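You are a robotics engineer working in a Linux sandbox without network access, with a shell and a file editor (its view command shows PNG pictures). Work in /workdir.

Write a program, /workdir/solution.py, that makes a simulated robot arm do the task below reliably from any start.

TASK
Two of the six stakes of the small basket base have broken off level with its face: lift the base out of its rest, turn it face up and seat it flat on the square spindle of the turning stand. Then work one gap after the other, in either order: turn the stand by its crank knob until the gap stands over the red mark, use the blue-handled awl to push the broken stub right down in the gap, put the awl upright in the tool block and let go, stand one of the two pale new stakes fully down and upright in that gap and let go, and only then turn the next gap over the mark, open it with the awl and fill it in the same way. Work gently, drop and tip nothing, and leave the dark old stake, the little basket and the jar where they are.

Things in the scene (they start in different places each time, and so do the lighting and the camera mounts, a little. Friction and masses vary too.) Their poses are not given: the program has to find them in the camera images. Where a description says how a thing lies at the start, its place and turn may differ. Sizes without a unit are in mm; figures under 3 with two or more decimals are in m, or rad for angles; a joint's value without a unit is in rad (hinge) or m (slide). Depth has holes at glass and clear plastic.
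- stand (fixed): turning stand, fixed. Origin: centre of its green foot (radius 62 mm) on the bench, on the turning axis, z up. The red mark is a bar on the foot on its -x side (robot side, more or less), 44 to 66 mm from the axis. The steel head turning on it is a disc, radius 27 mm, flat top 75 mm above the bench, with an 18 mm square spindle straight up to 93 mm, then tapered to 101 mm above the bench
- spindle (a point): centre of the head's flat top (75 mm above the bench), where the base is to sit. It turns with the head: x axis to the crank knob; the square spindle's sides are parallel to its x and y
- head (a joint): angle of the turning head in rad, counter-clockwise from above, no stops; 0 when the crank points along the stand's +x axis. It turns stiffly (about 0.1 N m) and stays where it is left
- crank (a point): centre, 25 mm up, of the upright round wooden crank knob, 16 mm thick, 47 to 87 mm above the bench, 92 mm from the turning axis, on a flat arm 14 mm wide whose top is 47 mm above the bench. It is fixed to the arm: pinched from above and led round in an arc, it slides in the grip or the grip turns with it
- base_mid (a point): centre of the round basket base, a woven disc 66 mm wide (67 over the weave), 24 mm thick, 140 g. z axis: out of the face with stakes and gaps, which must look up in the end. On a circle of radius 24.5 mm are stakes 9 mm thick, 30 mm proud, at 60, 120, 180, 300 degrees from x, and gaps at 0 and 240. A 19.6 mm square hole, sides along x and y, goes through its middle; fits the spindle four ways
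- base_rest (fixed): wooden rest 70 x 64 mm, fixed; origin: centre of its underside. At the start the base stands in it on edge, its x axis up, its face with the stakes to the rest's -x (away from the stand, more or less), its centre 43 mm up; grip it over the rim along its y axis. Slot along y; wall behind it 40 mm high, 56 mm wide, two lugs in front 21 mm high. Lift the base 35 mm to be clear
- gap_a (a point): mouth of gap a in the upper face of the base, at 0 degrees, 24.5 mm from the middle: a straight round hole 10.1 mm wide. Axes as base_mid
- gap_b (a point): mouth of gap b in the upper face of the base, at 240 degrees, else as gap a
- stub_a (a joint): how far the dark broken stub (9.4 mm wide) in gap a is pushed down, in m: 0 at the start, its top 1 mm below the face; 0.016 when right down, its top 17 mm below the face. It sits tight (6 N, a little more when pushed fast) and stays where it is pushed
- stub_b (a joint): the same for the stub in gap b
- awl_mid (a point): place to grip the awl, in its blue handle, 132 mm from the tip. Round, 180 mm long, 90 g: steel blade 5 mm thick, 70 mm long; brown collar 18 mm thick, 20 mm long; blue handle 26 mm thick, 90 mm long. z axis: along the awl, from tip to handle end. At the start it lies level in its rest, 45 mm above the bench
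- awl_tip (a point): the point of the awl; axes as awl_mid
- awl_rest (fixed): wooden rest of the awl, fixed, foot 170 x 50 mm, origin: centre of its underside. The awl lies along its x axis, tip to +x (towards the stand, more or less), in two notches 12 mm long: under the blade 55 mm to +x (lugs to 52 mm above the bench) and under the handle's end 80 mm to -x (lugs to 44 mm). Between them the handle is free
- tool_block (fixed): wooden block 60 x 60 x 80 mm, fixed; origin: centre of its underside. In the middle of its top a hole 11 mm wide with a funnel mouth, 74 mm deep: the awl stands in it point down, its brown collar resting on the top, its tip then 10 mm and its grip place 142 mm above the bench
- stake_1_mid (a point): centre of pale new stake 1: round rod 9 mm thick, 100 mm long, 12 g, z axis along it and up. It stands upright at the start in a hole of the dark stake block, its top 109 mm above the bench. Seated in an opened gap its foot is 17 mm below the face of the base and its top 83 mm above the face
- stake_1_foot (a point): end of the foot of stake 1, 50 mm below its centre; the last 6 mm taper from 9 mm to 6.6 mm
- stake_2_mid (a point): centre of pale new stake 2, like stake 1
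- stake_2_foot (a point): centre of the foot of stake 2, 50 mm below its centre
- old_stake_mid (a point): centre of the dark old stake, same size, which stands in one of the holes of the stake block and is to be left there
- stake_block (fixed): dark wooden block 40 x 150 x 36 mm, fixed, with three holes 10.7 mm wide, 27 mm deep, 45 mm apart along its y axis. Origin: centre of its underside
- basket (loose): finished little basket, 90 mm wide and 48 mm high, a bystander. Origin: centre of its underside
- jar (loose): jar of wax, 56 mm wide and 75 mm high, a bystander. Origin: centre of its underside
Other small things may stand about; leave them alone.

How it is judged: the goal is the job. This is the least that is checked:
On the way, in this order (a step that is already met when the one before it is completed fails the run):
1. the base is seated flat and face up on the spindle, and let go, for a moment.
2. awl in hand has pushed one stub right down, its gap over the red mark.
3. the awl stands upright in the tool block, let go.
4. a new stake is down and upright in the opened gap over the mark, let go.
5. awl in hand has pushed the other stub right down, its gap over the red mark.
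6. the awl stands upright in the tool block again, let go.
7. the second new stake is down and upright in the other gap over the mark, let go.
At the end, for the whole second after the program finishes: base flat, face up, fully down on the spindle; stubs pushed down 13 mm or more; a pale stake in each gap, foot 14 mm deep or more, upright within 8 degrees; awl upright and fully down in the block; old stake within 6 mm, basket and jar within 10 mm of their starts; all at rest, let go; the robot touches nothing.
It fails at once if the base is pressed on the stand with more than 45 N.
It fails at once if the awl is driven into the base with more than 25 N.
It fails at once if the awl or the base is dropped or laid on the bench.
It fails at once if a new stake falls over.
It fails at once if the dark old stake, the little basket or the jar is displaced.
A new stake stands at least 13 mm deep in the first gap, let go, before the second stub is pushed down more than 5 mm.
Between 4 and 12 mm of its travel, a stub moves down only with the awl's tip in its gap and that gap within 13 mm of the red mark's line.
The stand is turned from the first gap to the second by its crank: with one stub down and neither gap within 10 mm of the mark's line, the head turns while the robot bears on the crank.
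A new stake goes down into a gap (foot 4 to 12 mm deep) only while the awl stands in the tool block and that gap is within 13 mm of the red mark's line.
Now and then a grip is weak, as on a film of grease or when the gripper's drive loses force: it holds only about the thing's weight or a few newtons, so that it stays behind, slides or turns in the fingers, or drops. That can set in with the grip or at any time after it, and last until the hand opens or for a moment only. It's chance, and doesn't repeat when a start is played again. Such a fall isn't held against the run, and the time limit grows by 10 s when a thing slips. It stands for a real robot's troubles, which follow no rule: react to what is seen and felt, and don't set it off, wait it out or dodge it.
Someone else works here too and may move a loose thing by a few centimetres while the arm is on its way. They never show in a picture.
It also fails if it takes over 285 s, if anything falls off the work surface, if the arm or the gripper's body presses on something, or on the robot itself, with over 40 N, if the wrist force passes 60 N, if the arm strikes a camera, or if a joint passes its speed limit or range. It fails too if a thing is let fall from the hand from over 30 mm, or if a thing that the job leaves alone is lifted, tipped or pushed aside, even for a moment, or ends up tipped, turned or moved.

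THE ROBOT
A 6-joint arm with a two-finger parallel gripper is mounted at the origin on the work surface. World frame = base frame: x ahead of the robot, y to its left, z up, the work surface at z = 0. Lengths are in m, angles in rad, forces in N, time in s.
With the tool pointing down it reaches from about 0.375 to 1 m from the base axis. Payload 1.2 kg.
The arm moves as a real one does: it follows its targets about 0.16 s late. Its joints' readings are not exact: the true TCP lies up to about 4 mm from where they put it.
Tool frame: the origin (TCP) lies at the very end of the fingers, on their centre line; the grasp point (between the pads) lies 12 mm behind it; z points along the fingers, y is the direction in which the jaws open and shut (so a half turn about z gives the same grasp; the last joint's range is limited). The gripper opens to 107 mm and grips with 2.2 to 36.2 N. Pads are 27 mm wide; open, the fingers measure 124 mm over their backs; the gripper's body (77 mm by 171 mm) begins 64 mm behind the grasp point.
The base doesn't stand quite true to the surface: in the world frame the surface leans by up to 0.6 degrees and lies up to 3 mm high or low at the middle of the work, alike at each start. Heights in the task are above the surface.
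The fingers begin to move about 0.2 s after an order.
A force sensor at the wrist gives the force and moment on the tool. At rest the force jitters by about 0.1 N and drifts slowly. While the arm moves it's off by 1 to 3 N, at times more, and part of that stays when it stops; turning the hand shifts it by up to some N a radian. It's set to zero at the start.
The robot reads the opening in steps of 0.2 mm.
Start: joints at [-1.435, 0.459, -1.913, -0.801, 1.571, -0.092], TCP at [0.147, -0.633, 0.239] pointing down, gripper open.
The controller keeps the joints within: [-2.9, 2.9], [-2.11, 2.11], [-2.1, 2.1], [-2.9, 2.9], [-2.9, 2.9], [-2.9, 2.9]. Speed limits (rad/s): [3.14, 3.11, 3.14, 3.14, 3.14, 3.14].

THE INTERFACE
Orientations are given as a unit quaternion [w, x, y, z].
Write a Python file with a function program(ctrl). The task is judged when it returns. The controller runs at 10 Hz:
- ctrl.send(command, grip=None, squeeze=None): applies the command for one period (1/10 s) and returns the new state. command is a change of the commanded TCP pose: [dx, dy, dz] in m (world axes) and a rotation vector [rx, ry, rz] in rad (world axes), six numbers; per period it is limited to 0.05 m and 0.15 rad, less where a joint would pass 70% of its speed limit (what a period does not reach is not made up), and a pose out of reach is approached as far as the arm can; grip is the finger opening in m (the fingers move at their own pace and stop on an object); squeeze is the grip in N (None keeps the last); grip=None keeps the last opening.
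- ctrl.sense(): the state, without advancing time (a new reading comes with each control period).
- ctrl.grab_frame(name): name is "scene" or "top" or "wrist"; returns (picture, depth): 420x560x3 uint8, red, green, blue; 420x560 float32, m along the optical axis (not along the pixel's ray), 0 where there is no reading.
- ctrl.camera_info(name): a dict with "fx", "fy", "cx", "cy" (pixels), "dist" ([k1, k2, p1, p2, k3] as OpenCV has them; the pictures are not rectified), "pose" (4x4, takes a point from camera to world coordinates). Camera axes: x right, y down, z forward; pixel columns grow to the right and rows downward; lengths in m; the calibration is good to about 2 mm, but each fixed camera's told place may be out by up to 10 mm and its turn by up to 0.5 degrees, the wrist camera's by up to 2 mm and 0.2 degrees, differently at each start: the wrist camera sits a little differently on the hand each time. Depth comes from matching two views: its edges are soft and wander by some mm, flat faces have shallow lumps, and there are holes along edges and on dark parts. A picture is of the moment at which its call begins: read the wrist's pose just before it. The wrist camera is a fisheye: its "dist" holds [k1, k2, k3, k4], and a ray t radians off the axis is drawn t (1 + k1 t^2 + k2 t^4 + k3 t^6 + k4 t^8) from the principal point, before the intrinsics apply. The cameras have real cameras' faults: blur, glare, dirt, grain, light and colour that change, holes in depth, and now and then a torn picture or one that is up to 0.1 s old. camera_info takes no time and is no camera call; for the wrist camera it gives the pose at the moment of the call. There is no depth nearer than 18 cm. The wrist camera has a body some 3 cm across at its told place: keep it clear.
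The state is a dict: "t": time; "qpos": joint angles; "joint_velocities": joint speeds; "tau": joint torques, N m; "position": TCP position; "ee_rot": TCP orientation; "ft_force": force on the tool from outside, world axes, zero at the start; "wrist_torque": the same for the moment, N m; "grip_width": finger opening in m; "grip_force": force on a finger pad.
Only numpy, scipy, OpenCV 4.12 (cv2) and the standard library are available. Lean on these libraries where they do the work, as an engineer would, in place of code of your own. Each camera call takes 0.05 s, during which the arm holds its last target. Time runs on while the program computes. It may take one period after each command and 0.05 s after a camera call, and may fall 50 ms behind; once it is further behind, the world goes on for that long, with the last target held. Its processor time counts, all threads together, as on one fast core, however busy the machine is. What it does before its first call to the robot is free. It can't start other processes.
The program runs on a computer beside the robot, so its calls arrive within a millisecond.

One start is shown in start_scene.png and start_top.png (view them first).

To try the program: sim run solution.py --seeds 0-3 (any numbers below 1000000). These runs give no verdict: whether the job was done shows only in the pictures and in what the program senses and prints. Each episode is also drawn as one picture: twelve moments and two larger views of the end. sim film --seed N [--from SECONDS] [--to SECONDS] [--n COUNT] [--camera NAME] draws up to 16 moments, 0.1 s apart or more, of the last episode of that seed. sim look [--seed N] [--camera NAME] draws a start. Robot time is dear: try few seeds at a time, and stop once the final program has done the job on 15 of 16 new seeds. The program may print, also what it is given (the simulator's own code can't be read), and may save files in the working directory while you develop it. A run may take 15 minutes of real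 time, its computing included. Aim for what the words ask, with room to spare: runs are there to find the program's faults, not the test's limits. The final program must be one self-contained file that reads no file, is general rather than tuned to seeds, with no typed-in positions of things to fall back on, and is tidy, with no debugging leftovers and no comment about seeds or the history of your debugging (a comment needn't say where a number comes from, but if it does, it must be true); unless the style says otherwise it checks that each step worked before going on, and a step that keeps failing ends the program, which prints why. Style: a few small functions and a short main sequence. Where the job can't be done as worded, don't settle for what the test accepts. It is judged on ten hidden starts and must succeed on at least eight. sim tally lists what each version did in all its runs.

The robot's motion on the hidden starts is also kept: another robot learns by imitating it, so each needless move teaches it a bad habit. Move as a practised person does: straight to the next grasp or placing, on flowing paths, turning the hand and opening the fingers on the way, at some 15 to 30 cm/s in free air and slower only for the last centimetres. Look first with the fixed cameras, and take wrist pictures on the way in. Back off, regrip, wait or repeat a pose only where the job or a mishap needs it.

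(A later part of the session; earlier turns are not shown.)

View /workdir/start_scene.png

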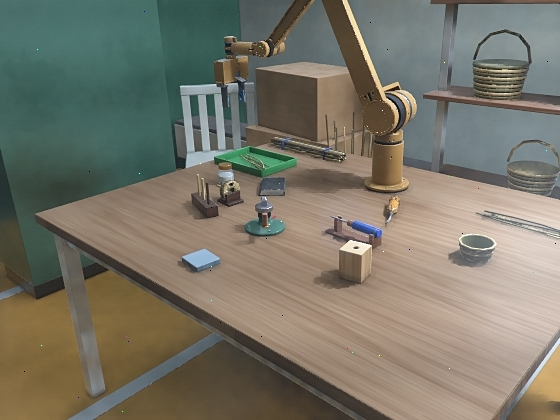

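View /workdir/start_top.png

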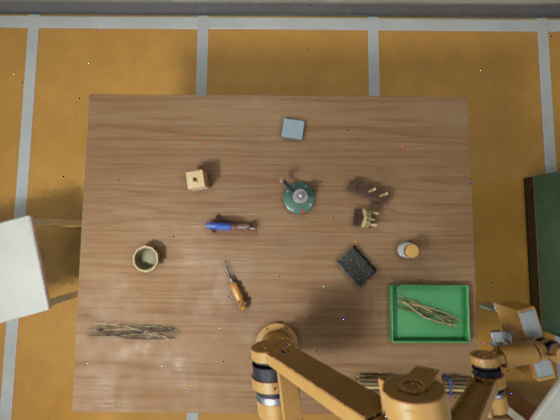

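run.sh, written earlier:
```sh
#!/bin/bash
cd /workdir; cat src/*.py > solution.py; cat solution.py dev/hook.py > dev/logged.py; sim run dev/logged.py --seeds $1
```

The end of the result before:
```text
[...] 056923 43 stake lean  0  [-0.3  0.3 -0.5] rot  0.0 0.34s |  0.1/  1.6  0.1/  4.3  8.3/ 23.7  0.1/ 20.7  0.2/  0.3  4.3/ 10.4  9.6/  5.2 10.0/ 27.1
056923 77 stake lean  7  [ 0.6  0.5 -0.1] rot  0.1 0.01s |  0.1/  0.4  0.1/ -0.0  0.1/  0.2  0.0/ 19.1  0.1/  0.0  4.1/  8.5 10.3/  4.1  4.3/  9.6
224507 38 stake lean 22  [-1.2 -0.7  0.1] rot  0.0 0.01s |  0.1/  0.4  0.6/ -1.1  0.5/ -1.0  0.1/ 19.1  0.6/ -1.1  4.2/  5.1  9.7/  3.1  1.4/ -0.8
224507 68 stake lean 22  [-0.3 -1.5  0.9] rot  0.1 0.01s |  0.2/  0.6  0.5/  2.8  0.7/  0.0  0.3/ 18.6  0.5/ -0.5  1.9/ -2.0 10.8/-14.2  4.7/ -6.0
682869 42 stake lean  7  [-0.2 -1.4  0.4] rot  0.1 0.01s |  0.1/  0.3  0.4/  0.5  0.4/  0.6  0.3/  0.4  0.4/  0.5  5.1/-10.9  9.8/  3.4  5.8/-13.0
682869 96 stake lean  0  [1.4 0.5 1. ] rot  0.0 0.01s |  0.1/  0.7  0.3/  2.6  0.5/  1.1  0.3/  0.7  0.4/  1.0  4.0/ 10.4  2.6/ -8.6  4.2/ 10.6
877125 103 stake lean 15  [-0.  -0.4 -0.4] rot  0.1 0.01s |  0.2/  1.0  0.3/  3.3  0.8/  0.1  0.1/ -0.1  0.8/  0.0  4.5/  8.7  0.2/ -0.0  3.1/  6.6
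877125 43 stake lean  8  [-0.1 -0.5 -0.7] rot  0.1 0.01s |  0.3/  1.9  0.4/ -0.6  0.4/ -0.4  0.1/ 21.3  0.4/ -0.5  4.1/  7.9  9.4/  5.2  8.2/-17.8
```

```bash
cd /workdir && wc -l src/*.py && cat src/00_head.py src/10_survey.py src/30_vision.py
```

```bash
cd /workdir && cat src/35_bench.py src/40_see.py
```

```bash
cd /workdir && cat src/45_plan.py src/50_arm.py
```

```bash
cd /workdir && cat src/60_job.py; cat dev/hook.py dev/run.sh dev/ed.py
```

```text
  174 src/00_head.py
  150 src/10_survey.py
  216 src/30_vision.py
  108 src/35_bench.py
  220 src/40_see.py
  172 src/45_plan.py
  154 src/50_arm.py
  273 src/60_job.py
 1467 total
"""Mend a basket base: seat it on the turning stand, open its two gaps with the awl, fill them.

The top camera finds everything roughly; the wrist camera then fits a model of each thing to the
edges in its picture; the last millimetres of every insertion are done by feel.  The elbow's range
keeps an upright hand out of part of the bench, so each grasp is chosen from many leaning ones.
Lengths are in m, angles in rad, poses are 4x4 matrices; shape tables are in mm.
"""
import contextlib
import copy
import functools
from collections import deque, namedtuple

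import cv2
import numpy as np
from scipy.spatial.transform import Rotation

cv2.setNumThreads(1)
MM, DEG, PERIOD = 1e-3, np.pi / 180, 0.1
UP = np.array([0.0, 0.0, 1.0])


class Failure(Exception):
    """Something that ends the job."""


class Mishap(Failure):
    """Something after which the step can be tried again."""


class Unseen(Mishap):
    """A thing is not in the picture where it was expected."""


# ---------------------------------------------------------------- geometry

def wrap(angle):
    return (angle + np.pi) % (2 * np.pi) - np.pi


def unit(v):
    return v / np.maximum(np.linalg.norm(v, axis=-1, keepdims=True), 1e-12)


def turn(axis, angle):
    """Rotation about the x (0), y (1) or z (2) axis; the angle may be an array."""
    T = np.broadcast_to(np.eye(4), np.shape(angle) + (4, 4)).copy()
    i, j = (axis + 1) % 3, (axis + 2) % 3
    T[..., i, i] = T[..., j, j] = np.cos(angle)
    T[..., j, i] = np.sin(angle)
    T[..., i, j] = -T[..., j, i]
    return T


def shift(x=0.0, y=0.0, z=0.0):
    offset = np.stack(np.broadcast_arrays(x, y, z), -1)
    T = np.broadcast_to(np.eye(4), offset.shape[:-1] + (4, 4)).copy()
    T[..., :3, 3] = offset
    return T


def apply(T, points):
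    return points @ np.swapaxes(T[..., :3, :3], -1, -2) + T[..., None, :3, 3]


def place(T):
    return T[..., :3, 3]


def heading(T):
    return np.arctan2(T[1, 0], T[0, 0])


def headed(T, angle):
    """The pose T turned about its own z axis to a heading."""
    return T @ turn(2, angle - heading(T))


def inverse(T):
    return np.linalg.inv(T)


def rotation_between(T_from, T_to):
    return Rotation.from_matrix(T_to[..., :3, :3] @ np.swapaxes(T_from[..., :3, :3], -1, -2)).as_rotvec()


def grid(*axes):
    return [a.ravel() for a in np.meshgrid(*axes, indexing="ij")]


def grasp(yaw, pitch):
    """TCP pose that has its grasp point at the origin and its jaws level.

    The wrist camera is on the side that yaw points to; a negative pitch leans the hand that way.
    """
    return turn(2, yaw) @ turn(1, -pitch) @ turn(0, np.pi) @ shift(z=12 * MM)


# ---------------------------------------------------------------- the arm's build

# Link lengths fitted to the joint and TCP readings.
SHOULDER, SIDE, UPPER_ARM, FOREARM, WRIST_LINK, TOOL = 0.2636, 0.06, 0.5184, 0.3792, 0.1538, 0.2178
JOINT_RANGE = np.array([2.9, 2.11, 2.1, 2.9, 2.9, 2.9])


def stance_of(T, flipped):
    """[x, y, z, wrist pitch, wrist yaw, wrist roll] of a TCP pose, for one of the two wrist solutions."""
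    wrist = place(T) - TOOL * T[..., :3, 2]
    swing = np.arctan2(wrist[..., 1], wrist[..., 0]) - np.arcsin(SIDE / np.hypot(wrist[..., 0], wrist[..., 1]))
    M = turn(2, -swing) @ T @ turn(0, np.pi)
    pitch = np.arctan2(M[..., 0, 2], M[..., 2, 2])
    yaw = np.arcsin(np.clip(-M[..., 1, 2], -1, 1))
    roll = np.arctan2(M[..., 1, 0], M[..., 1, 1])
    if flipped:
        pitch, yaw, roll = pitch + np.pi, -np.pi - yaw, wrap(roll + np.pi)
    return np.concatenate([place(T), np.stack([pitch, yaw, roll], -1)], -1)


def solve(stance):
    """TCP pose, joint angles and the frame of joint 4 (x along the forearm) for a stance."""
    x, y, z, pitch, yaw, roll = np.moveaxis(stance, -1, 0)
    swing = np.arctan2(y, x) - np.arcsin(np.clip((SIDE + TOOL * np.sin(yaw)) / np.hypot(x, y), -1, 1))
    link = turn(2, swing) @ turn(1, pitch)
    T = shift(x, y, z) @ link @ turn(0, yaw) @ turn(2, roll) @ turn(0, np.pi)
    fourth = place(T) - TOOL * T[..., :3, 2] - WRIST_LINK * link[..., :3, 0]
    out, up = fourth[..., 0] * np.cos(swing) + fourth[..., 1] * np.sin(swing), fourth[..., 2] - SHOULDER
    bend = np.arccos(np.clip((out ** 2 + up ** 2 - UPPER_ARM ** 2 - FOREARM ** 2) / (2 * UPPER_ARM * FOREARM), -1, 1))
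    lift = np.arctan2(out, up) - np.arctan2(FOREARM * np.sin(bend), UPPER_ARM + FOREARM * np.cos(bend))
    q = np.stack([swing, lift, -bend, pitch + np.pi / 2 - lift - bend, yaw + np.pi / 2, -roll], -1)
    return T, q, shift(*np.moveaxis(fourth, -1, 0)) @ turn(2, swing) @ turn(1, lift + bend + np.pi / 2)


def joint_room(q):
    """Least distance of any joint from its limit; a straight elbow counts as a limit."""
    return np.minimum((JOINT_RANGE - abs(q)).min(-1), -q[..., 2] - 0.35)


def balls(xs, ys, zs, radius):
    x, y, z = grid(xs, ys, zs)
    return np.c_[x, y, z, np.full(len(x), radius)] * MM


# The hand (tool frame) and the forearm's end (frame of joint 4) as balls: x, y, z, radius.
HAND = np.vstack([balls([-24, 0, 24], np.linspace(-71, 71, 7), [-91], 16),
                  balls([0], np.linspace(-62, 62, 4), [-125, -160], 30),
                  balls([45], [0], [-105, -135], 16), balls([84], [-19], [-157], 22),
                  balls([0], [0], [-218], 45)])
FOREARM_END = np.vstack([balls([0], [0, -40, -80], [0], 36), balls([50, 100], [-40], [0], 32)])


def finger_balls(opening):
    rows = [balls([-8, 8], [side * (opening / MM / 2 + r - 1)], [z], r)
            for side in (-1, 1) for z, r in ((-5, 6), (-20, 7), (-38, 9), (-58, 12))]
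    return np.vstack(rows)


def gap_to(posts, T, body, floor=True):
    """Least distance from balls carried by T to posts (x, y, radius, top) and to the bench."""
    p = apply(T, body[:, :3]).astype(np.float32)
    least = p[..., 2] if floor else np.ones_like(p[..., 2])
    low, high = p.reshape(-1, 3).min(0, initial=9) - 0.08, p.reshape(-1, 3).max(0, initial=-9) + 0.08
    for x, y, radius, top in np.asarray(posts, np.float32):
        if top > low[2] and low[0] - radius < x < high[0] + radius and low[1] - radius < y < high[1] + radius:
            aside, over = np.sqrt((p[..., 0] - x) ** 2 + (p[..., 1] - y) ** 2) - radius, p[..., 2] - top
            apart = np.sqrt(np.maximum(aside, 0) ** 2 + np.maximum(over, 0) ** 2) + np.minimum(np.maximum(aside, over), 0)
            least = np.minimum(least, apart)
    return (least - body[:, 3]).min(-1)


def arm_gap(posts, T, fourth):
    """Least distance of the hand's body and the forearm from the posts, and from each other."""
    p = abs(apply(inverse(fourth) @ T, HAND[:-1, :3]) - [0.19, -0.04, 0]) - [0.19, 0.013, 0.032]
    own = (np.linalg.norm(np.maximum(p, 0), axis=-1) - HAND[:-1, 3]).min(-1)
    return np.minimum(np.minimum(gap_to(posts, T, HAND), gap_to(posts, fourth, FOREARM_END)), own + 8 * MM)


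# ---------------------------------------------------------------- first look, with the top camera

CELL, MAP_ORIGIN, MAP_SHAPE = 3 * MM, np.array([0.2, -0.66]), (240, 440)


def rays(info, pixels):
    """Camera-frame rays (z = 1) through pixels."""
    K = np.array([[info["fx"], 0, info["cx"]], [0, info["fy"], info["cy"]], [0, 0, 1]])
    lens = cv2.fisheye if len(info["dist"]) == 4 else cv2
    flat = lens.undistortPoints(pixels.reshape(-1, 1, 2).astype(np.float32), K, info["dist"])[:, 0]
    return np.c_[flat, np.ones(len(flat))]


def steady_frame(ctrl, camera):
    """Camera data, picture and depth: the median of three frames, which rids them of tears and grain."""
    first = ctrl.grab_frame(camera)
    info = ctrl.camera_info(camera)
    frames = zip(first, ctrl.grab_frame(camera), ctrl.grab_frame(camera))
    return info, *[np.maximum(np.minimum(a, b), np.minimum(np.maximum(a, b), c)).astype(np.float32) for a, b, c in frames]


def bench_maps(ctrl):
    """Height above the bench and colour, seen from straight above on a grid of CELL."""
    info, picture, depth = steady_frame(ctrl, "top")
    v, u = np.nonzero((depth > 0) & (depth < info["pose"][2, 3] + 0.1))
    points = apply(info["pose"], rays(info, np.c_[u, v]) * depth[v, u, None])
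    cells = np.floor((points[:, :2] - MAP_ORIGIN) / CELL).astype(int)
    keep = ((cells >= 0) & (cells < MAP_SHAPE)).all(1) & (abs(points[:, 2]) < 0.15)
    points, cells, colours = points[keep], cells[keep], picture[v[keep], u[keep]]
    terms = np.c_[points[:, :2], np.ones(len(points))]
    height = points[:, 2] - np.median(points[:, 2])
    for band in (0.02, 0.01, 0.006):
        flat = np.flatnonzero(abs(height) < band)[::7]
        height = points[:, 2] - terms @ np.linalg.lstsq(terms[flat], points[flat, 2], rcond=None)[0]
    order = np.argsort(height)
    maps = np.zeros(MAP_SHAPE + (5,), np.float32)
    maps[tuple(cells[order].T)] = np.c_[height, colours, np.ones(len(height))][order]
    for size in (3, 7):
        around = cv2.blur(maps, (size, size))
        maps = np.where(maps[..., 4:] > 0.5, maps, around / np.maximum(around[..., 4:], 1e-3))
    return maps[..., 0].copy(), maps[..., 1:4].copy()


def relief(name, x, y):
    """Height of a thing over its own x, y (mm), and the patch of bench to compare."""
    def slab(x0, x1, half, top=1, y=y):
        return ((x > x0) & (x < x1) & (abs(y) < half)) * top

    def disc(x0, y0, radius, top=1):
        return (np.hypot(x - x0, y - y0) < radius) * top

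    if name == "head":
        parts = [disc(0, 0, 62, 12), disc(0, 0, 29, 75), slab(-9, 9, 9, 98), slab(0, 100, 8, 47), disc(92, 0, 9, 87)]
        patch = disc(0, 0, 70) | slab(0, 110, 20)
    elif name == "base":
        parts = [slab(-35, 35, 32, 8), slab(-13, 13, 34, 43 + np.sqrt(np.maximum(34 ** 2 - y ** 2, 0))),
                 slab(12, 22, 28, 40), slab(-42, -12, 5, 58, abs(y) - 21), slab(-42, -12, 5, 22)]
        patch = slab(-54, 42, 46)
    elif name == "awl":
        parts = [slab(-42, 128, 25, 6), slab(-48, 42, 14, 55), slab(42, 62, 10, 52), slab(62, 132, 3, 47),
                 slab(91, 103, 12, 50), slab(-44, -32, 19, 44)]
        patch = slab(-60, 140, 34)
    elif name == "rack":
        parts = [slab(-21, 21, 76, 36)] + [disc(0, k, 6, 95) for k in (-45, 0, 45)]
        patch = slab(-34, 34, 88)
    else:
        parts, patch = [slab(-32, 32, 32, 80)], slab(-46, 46, 46)
    return np.max(parts, 0) * MM, patch


def templates(name, reach, period):
    steps = np.arange(-reach, reach + 1) * CELL / MM
    x, y = np.meshgrid(steps, steps, indexing="ij")
    for angle in np.arange(0, period, 3) * DEG:
        c, s = np.cos(angle), np.sin(angle)
        height, patch = relief(name, c * x + s * y, c * y - s * x)
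        yield angle, cv2.GaussianBlur(height.astype(np.float32), (0, 0), 1.2), patch.astype(np.float32)


TEMPLATES = {name: list(templates(name, reach, period)) for name, reach, period in
             (("head", 38, 360), ("awl", 48, 360), ("rack", 32, 180), ("base", 24, 360), ("block", 22, 90))}


def best_match(height, choices, step=1, extra=0.0):
    """(misfit, top left cell, index) of the template that fits the height map best."""
    found = []
    for index, (_, shape, patch) in choices:
        shape, patch = shape[::step, ::step], patch[::step, ::step]
        misfit = cv2.matchTemplate(height[::step, ::step], shape, cv2.TM_SQDIFF, mask=patch)
        least, _, (j, i), _ = cv2.minMaxLoc(misfit / (shape ** 2 * patch).sum() + extra)
        found.append((least, (i * step, j * step), index))
    return min(found)


def find_on_map(name, height, colour):
    """Pose of a thing on the bench; its patch is wiped from the height map."""
    choices = list(enumerate(TEMPLATES[name]))
    size = len(choices[0][1][1])
    extra = 0.0
    if name == "block":  # unlike the jar, it has a dark hole in its top
        grey = colour.mean(2)
        dip = cv2.erode(cv2.blur(grey, (2, 2)), np.ones((5, 5))) / (cv2.blur(grey, (13, 13)) + 1)
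        extra = 0.3 * np.clip(dip, 0.6, 1)[::2, ::2][size // 4:-(size // 4), size // 4:-(size // 4)]
    _, (i, j), index = best_match(height, choices[::5], 2, extra)
    i, j = max(i - 3, 0), max(j - 3, 0)
    near = [choices[k % len(choices)] for k in range(index - 5, index + 6)]
    misfit, (di, dj), index = best_match(height[i:i + size + 6, j:j + size + 6], near)
    if misfit > 0.35:
        raise Failure(f"the top camera does not show the {name}")
    angle, _, patch = TEMPLATES[name][index]
    height[i + di:i + di + size, j + dj:j + dj + size] *= 1 - patch
    return shift(*MAP_ORIGIN + (np.array([i + di, j + dj]) + size / 2) * CELL) @ turn(2, angle)


def other_things(height):
    """Posts (x, y, radius, top) round whatever still stands on the height map."""
    standing = cv2.morphologyEx((height > 0.016).astype(np.uint8), cv2.MORPH_OPEN, np.ones((4, 4)))
    count, labels = cv2.connectedComponents(standing)
    posts = []
    for label in range(1, count):
        cells = np.argwhere(labels == label)
        centre, radius = cv2.minEnclosingCircle(cells.astype(np.float32))
        top = np.percentile(height[tuple(cells.T)], 95)
        leeway = 15 * MM if top > 0.04 else 5 * MM  # the taller things are loose and may be moved
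        posts.append([*MAP_ORIGIN + (np.array(centre) + 0.5) * CELL, radius * CELL + leeway, top + 3 * MM])
    return posts


def colour_at(colour, T, points):
    """Mean map colour at each of some points (mm) in the frame T."""
    cells = ((apply(T, np.asarray(points) * MM)[..., :2] - MAP_ORIGIN) / CELL - 0.5).astype(np.float32)
    return cv2.remap(colour, cells[..., 1], cells[..., 0], cv2.INTER_LINEAR)


def survey(ctrl):
    """Rough poses of all things, the red mark's direction, the pale stakes' holes, the bystanders."""
    height, colour = bench_maps(ctrl)
    poses = {name: find_on_map(name, height, colour) for name in TEMPLATES}
    angles = np.arange(0, 360, 2) * DEG
    ring = colour_at(colour, shift(*place(poses["head"])), apply(turn(2, angles), np.array([[49, 0, 0], [54, 0, 0], [58, 0, 0]])))
    redness = ((ring[..., 0] - ring[..., 1]) / (ring.sum(-1) + 1)).mean(1)
    redness = 2 * redness - np.roll(redness, 6) - np.roll(redness, -6)
    redness[(np.cos(angles) > 0) | (np.cos(angles - heading(poses["head"])) > 0.94)] = -1
    holes = [-45, 0, 45]
    patches = [np.c_[tuple(grid(np.arange(-9, 10, 3), y + np.arange(-15, 16, 3), [0]))] for y in holes]
    paleness = np.sort(colour_at(colour, poses["rack"], patches)[..., :2].sum(-1), 1)[:, -8:].mean(1)
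    pale = [holes[k] * MM for k in np.argsort(paleness)[1:]]
    return poses, angles[redness.argmax()], pale, other_things(height)


# ---------------------------------------------------------------- shapes for the wrist camera

# planes: one array of bounding planes per convex solid; edges: rows of point, tangent,
# the two faces' normals, and whether the edge shows only as an outline.
Shape = namedtuple("Shape", "planes edges")
View = namedtuple("View", "picture depth info tool opening plane edginess")


def solid(outline, z0, z1, taper=1.0, at=np.eye(4), use="bts", smooth=False, pitch=3.0):
    """Prism over a counter-clockwise outline (mm); `use` picks its bottom, top and side edges."""
    low = np.c_[outline, np.full(len(outline), z0)]
    high = np.c_[outline * taper, np.full(len(outline), z1)]
    sides = unit(np.cross(np.roll(low, -1, 0) - low, high - low))
    rows = []
    for i, side in enumerate(sides):
        j = (i + 1) % len(sides)
        for kind, a, b, other in (("b", low[i], low[j], -UP), ("t", high[i], high[j], UP), ("s", low[i], high[i], sides[i - 1])):
            count = max(round(np.linalg.norm(b - a) / pitch), 1) * (kind in use)
            for share in (np.arange(count) + 0.5) / max(count, 1):
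                point = a + share * (b - a)
                if smooth and kind != "s":
                    point[:2] *= np.hypot(*a[:2]) / np.hypot(*point[:2])
                rows.append([*point * MM, *unit(b - a), *side, *other, smooth and kind == "s"])
    edges = np.array(rows).reshape(-1, 13)
    planes = np.r_[np.c_[sides, -(sides * low).sum(1) * MM], [[0, 0, -1, z0 * MM], [0, 0, 1, -z1 * MM]]]
    return moved(Shape([planes], edges), at)


def moved(shape, T):
    edges = shape.edges.copy()
    edges[:, :12] = (edges[:, :12].reshape(-1, 4, 3) @ T[:3, :3].T).reshape(-1, 12)
    edges[:, :3] += place(T)
    return Shape([planes @ inverse(T) for planes in shape.planes], edges)


def polygon(radius, corners):
    angles = (np.arange(corners) + 0.5) * 2 * np.pi / corners
    return radius * np.c_[np.cos(angles), np.sin(angles)]


def rod(radius, z0, z1, x=0.0, y=0.0, **options):
    corners = 16 if radius < 10 else 32
    return solid(polygon(radius, corners), z0, z1, at=shift(x * MM, y * MM), smooth=True, **options)


def box(x0, x1, y0, y1, z0, z1, **options):
    return solid(np.array([[x0, y0], [x1, y0], [x1, y1], [x0, y1]], float), z0, z1, **options)


def marking(shape):
    """The edges of a shape without its bulk: a hole's mouth, or paint."""
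    edges = shape.edges.copy()
    edges[:, 6:9] = edges[:, 9:12]
    return Shape([], edges)


def joined(*shapes):
    return Shape([planes for shape in shapes for planes in shape.planes], np.vstack([shape.edges for shape in shapes]))


def on_circle(degrees):
    return 24.5 * np.cos(degrees * DEG), 24.5 * np.sin(degrees * DEG)


def bulk(shape):
    """A shape that only hides things."""
    return Shape(shape.planes, shape.edges[:0])


NOTHING = Shape([], np.zeros((0, 13)))
STAND = joined(rod(60.9, 3, 9, use="bt"), rod(15, 9, 44, use=""), rod(19.7, 44, 62, use="s"), rod(27, 62, 75),
               box(-9, 9, -9, 9, 75, 93, use="s", pitch=2), box(-9, 9, -9, 9, 93, 101, taper=0.55, use="ts", pitch=2),
               box(20, 92, -7, 7, 42, 47, use="bt"), rod(7.9, 47, 87, 92, use="ts"))
BASE_REST = joined(box(-35, 35, -32, 32, 0, 10), box(13, 23, -28, 28, 10, 40))
BLOCK = joined(box(-30, 30, -30, 30, 0, 80, use="ts"), marking(rod(7, 0, 80, use="t")))
RACK = box(-20, 20, -75, 75, 0, 36, pitch=4)

# The things that are handled come in two parts, and the picture has to bear out both.
DARK_PATCH = marking(solid(np.array([[17.5, -5.6], [26.5, -10.6], [26.5, 10.6], [17.5, 5.6]]), 0, 12, use="t", pitch=1.5))
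DARK_PATCH = Shape([], DARK_PATCH.edges[abs(DARK_PATCH.edges[:, 3]) > 0.5])  # the slanting sides of the patch round a gap
BASE_PARTS = [joined(rod(33.2, -11.7, 12, use="bt"), marking(box(-9.8, 9.8, -9.8, 9.8, 0, 12, use="t", pitch=2)),
                     DARK_PATCH, moved(DARK_PATCH, turn(2, 240 * DEG))),
              joined(*[rod(4.5, 12, 42, *on_circle(a), use="ts", pitch=2) for a in (60, 120, 180, 300)])]
BAND = rod(12.7, 166, 170, use="bt")  # round the awl's handle
BAND.edges[:, 9:12] = BAND.edges[:, 6:9]
AWL_PARTS = [joined(rod(2.4, 7.5, 70, use="s", pitch=2), rod(12.6, 90.5, 178, use="s")),
             joined(moved(rod(2.4, -7.5, 0, taper=0.45, use="ts", pitch=1.5), turn(0, np.pi)),
                    rod(8.6, 69.5, 90.5, use="bs"), rod(12.6, 90.5, 178.5, use="bt"), BAND)]
STAKE_PARTS = [rod(4.5, 6, 100, use="ts", pitch=2),
               moved(rod(4.5, -6, 0, taper=0.73, use="ts", pitch=1.5), turn(0, np.pi))]
BASE, STAKE = joined(*BASE_PARTS), joined(*STAKE_PARTS)


@functools.cache
def hand_shape(opening):
    """The gripper's body and fingers, as far as they hide things."""
    half = opening / MM / 2
    finger = joined(box(-15, 15, half + 0.3, half + 12, -76, 1, use=""), box(-20, 20, half - 1, half + 45, -97, -70, use=""))
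    return joined(box(-24, 24, -90, 90, -180, -96, use=""), finger, moved(finger, turn(2, np.pi)))


# ---------------------------------------------------------------- fitting shapes to a wrist picture

def project(info, points):
    """Pixels of world points in the fisheye picture."""
    p = apply(inverse(info["pose"]), points)
    radius = np.maximum(np.hypot(p[..., 0], p[..., 1]), 1e-9)
    angle = np.arctan2(radius, p[..., 2])
    drawn = angle * np.polyval([*info["dist"][::-1], 1], angle ** 2)
    return p[..., :2] * (drawn / radius)[..., None] * [info["fx"], info["fy"]] + [info["cx"], info["cy"]]


def visible_edges(view, shapes, poses):
    """For each posed shape, its edge rows that the camera can see."""
    eye = place(view.info["pose"])
    hand = hand_shape(round(view.opening, 3))
    solids = [planes @ inverse(T) for shape, T in zip(shapes + [hand], poses + [view.tool]) for planes in shape.planes]
    result = []
    for shape, T in zip(shapes, poses):
        sight = place(inverse(T) @ view.info["pose"]) - shape.edges[:, :3]
        first, second = ((shape.edges[:, k:k + 3] * sight).sum(1) > 0 for k in (6, 9))
        edges = shape.edges[np.where(shape.edges[:, 12] > 0, first ^ second, first | second)]
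        points = apply(T, edges[:, :3])
        pixels = project(view.info, points)
        seen = ((pixels > 12) & (pixels < np.array(view.picture.shape[1::-1]) - 12)).all(1)
        sight = unit(eye - points)
        for planes in solids:
            inside, slope = points @ planes[:, :3].T + planes[:, 3] + 0.3 * MM, sight @ planes[:, :3].T
            crossing = -inside / np.where(slope == 0, 1e-12, slope)
            enter = np.where(slope < 0, crossing, 0).max(1).clip(0)
            seen &= enter > np.where(slope >= 0, crossing, 1).min(1)
        result.append(edges[seen])
    return result


def edge_geometry(view, edges, poses_of, x):
    """Pixels of the edge points, their normals in the picture, and how they move with x."""
    def pixels(x, along=0.0):
        return project(view.info, np.vstack([apply(T, e[:, :3] + along * e[:, 3:6]) for e, T in zip(edges, poses_of(x))]))

    at = pixels(x)
    normals = unit(pixels(x, 1e-4) - at)[:, ::-1] * [1, -1]
    return at, normals, np.stack([(pixels(x + step) - at) / 1e-4 for step in np.eye(len(x)) * 1e-4], -1)


def edginess(picture):
    """Strength of the picture's edges, levelling off at 1, times the cosine and sine of twice their direction."""
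    image = cv2.GaussianBlur(picture, (0, 0), 1.0)
    gx, gy = (cv2.Sobel(image, -1, *order, scale=1 / 8) for order in ((1, 0), (0, 1)))
    xx, xy, yy = (cv2.transform(a * b, np.ones((1, 3))) for a, b in ((gx, gx), (gx, gy), (gy, gy)))
    size = np.sqrt(xx + yy) + 1e-3
    return [cv2.GaussianBlur(m / (size * (size + 10)), (0, 0), 0.8) for m in (xx - yy, 2 * xy)]


def rough_offset(view, at, normals, motion, reach):
    """The change of the parameters, within reach, that lays the edge points on the most edges."""
    every = max(len(at) // 160, 1)
    at, normals, motion = at[::every], normals[::every], motion[::every]
    counts = np.ceil(reach * np.linalg.norm(motion, axis=1).mean(0) / 1.7).astype(int)
    offsets = np.c_[tuple(grid(*[np.linspace(-r, r, 2 * n + 1) for r, n in zip(reach, counts)]))].astype(np.float32)
    u, v = (offsets @ motion[:, k].T.astype(np.float32) + at[:, k].astype(np.float32) for k in (0, 1))
    weights = (normals[:, 0] ** 2 - normals[:, 1] ** 2, 2 * normals[:, 0] * normals[:, 1])
    score = np.concatenate([sum(cv2.remap(m, u[k:k + 30000], v[k:k + 30000], cv2.INTER_NEAREST) @ w.astype(np.float32)
                                for m, w in zip(view.edginess, weights)) for k in range(0, len(u), 30000)])
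    return offsets[score.argmax()]


def nearest_edges(view, at, normals, window):
    """Distance along each normal to the likeliest edge in the picture, and a weight from 0 to 1."""
    steps = np.arange(-np.ceil(2 * window) - 1, np.ceil(2 * window) + 1.1, 0.5)
    profile = 0
    for along in (-1, 0, 1):
        p = ((at + along * normals[:, ::-1] * [1, -1])[:, None] + steps[:, None] * normals[:, None]).astype(np.float32)
        profile = profile + cv2.remap(view.picture, p[..., 0], p[..., 1], cv2.INTER_LINEAR) / 3
    slope, steps = np.linalg.norm(profile[:, 2:] - profile[:, :-2], axis=-1), steps[1:-1]
    left, mid, right = slope[:, :-2], slope[:, 1:-1], slope[:, 2:]
    merit = (mid >= left) * (mid > right) * mid * np.exp(-0.5 * (steps[1:-1] / window) ** 2)
    best = np.arange(len(at)), merit.argmax(1)
    left, mid, right = left[best], mid[best], right[best]
    offset = steps[1:-1][best[1]] + 0.25 * np.clip((right - left) / np.maximum(2 * mid - left - right, 1e-6), -1, 1)
    return offset, (merit[best] > 0) * mid ** 2 / (mid ** 2 + 20 ** 2)


def fit(view, shapes, poses_of, spread, reach):
    """Parameters x that lay the shapes, posed by poses_of(x), on the picture's edges.

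    spread: how far from zero each parameter is expected; reach: how far to search for a start.
    Also returns, per shape, the share of its visible outline that the picture bears out.
    """
    x = np.zeros(len(spread))
    for stage, window in enumerate((None, 2.0, 1.5, 1.0, 1.0, 0.8, 0.8)):
        if stage in (0, 1, 3):
            edges = visible_edges(view, shapes, poses_of(x))
        if sum(map(len, edges)) < 12:
            return x, np.zeros(len(shapes))
        at, normals, motion = edge_geometry(view, edges, poses_of, x)
        if window is None:
            x += rough_offset(view, at, normals, motion, np.array(reach))
            continue
        offset, weight = nearest_edges(view, at, normals, window)
        J, step = np.einsum("ni,nij->nj", normals, motion), np.zeros(len(x))
        for _ in range(3):
            w = weight / (1 + ((offset - J @ step) / (0.6 * window)) ** 2) ** 2
            prior = 1 / np.square(spread)
            step = np.linalg.solve(J.T * w @ J + np.diag(prior), J.T @ (w * offset) - prior * x)
        x += step
    borne_out = np.split(weight * (abs(offset - J @ step) < 0.8), np.cumsum([len(e) for e in edges])[:-1])
    return x, np.array([part.sum() / max(len(part), 10) for part in borne_out])


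def nudged(T, x):
    """A pose moved by x[:3] in the world, turned by x[3] about its z axis, and tipped by x[4:6]."""
    T = shift(*x[:3]) @ T @ turn(2, x[3])
    return T @ turn(0, x[4]) @ turn(1, x[5]) if len(x) > 4 else T
```

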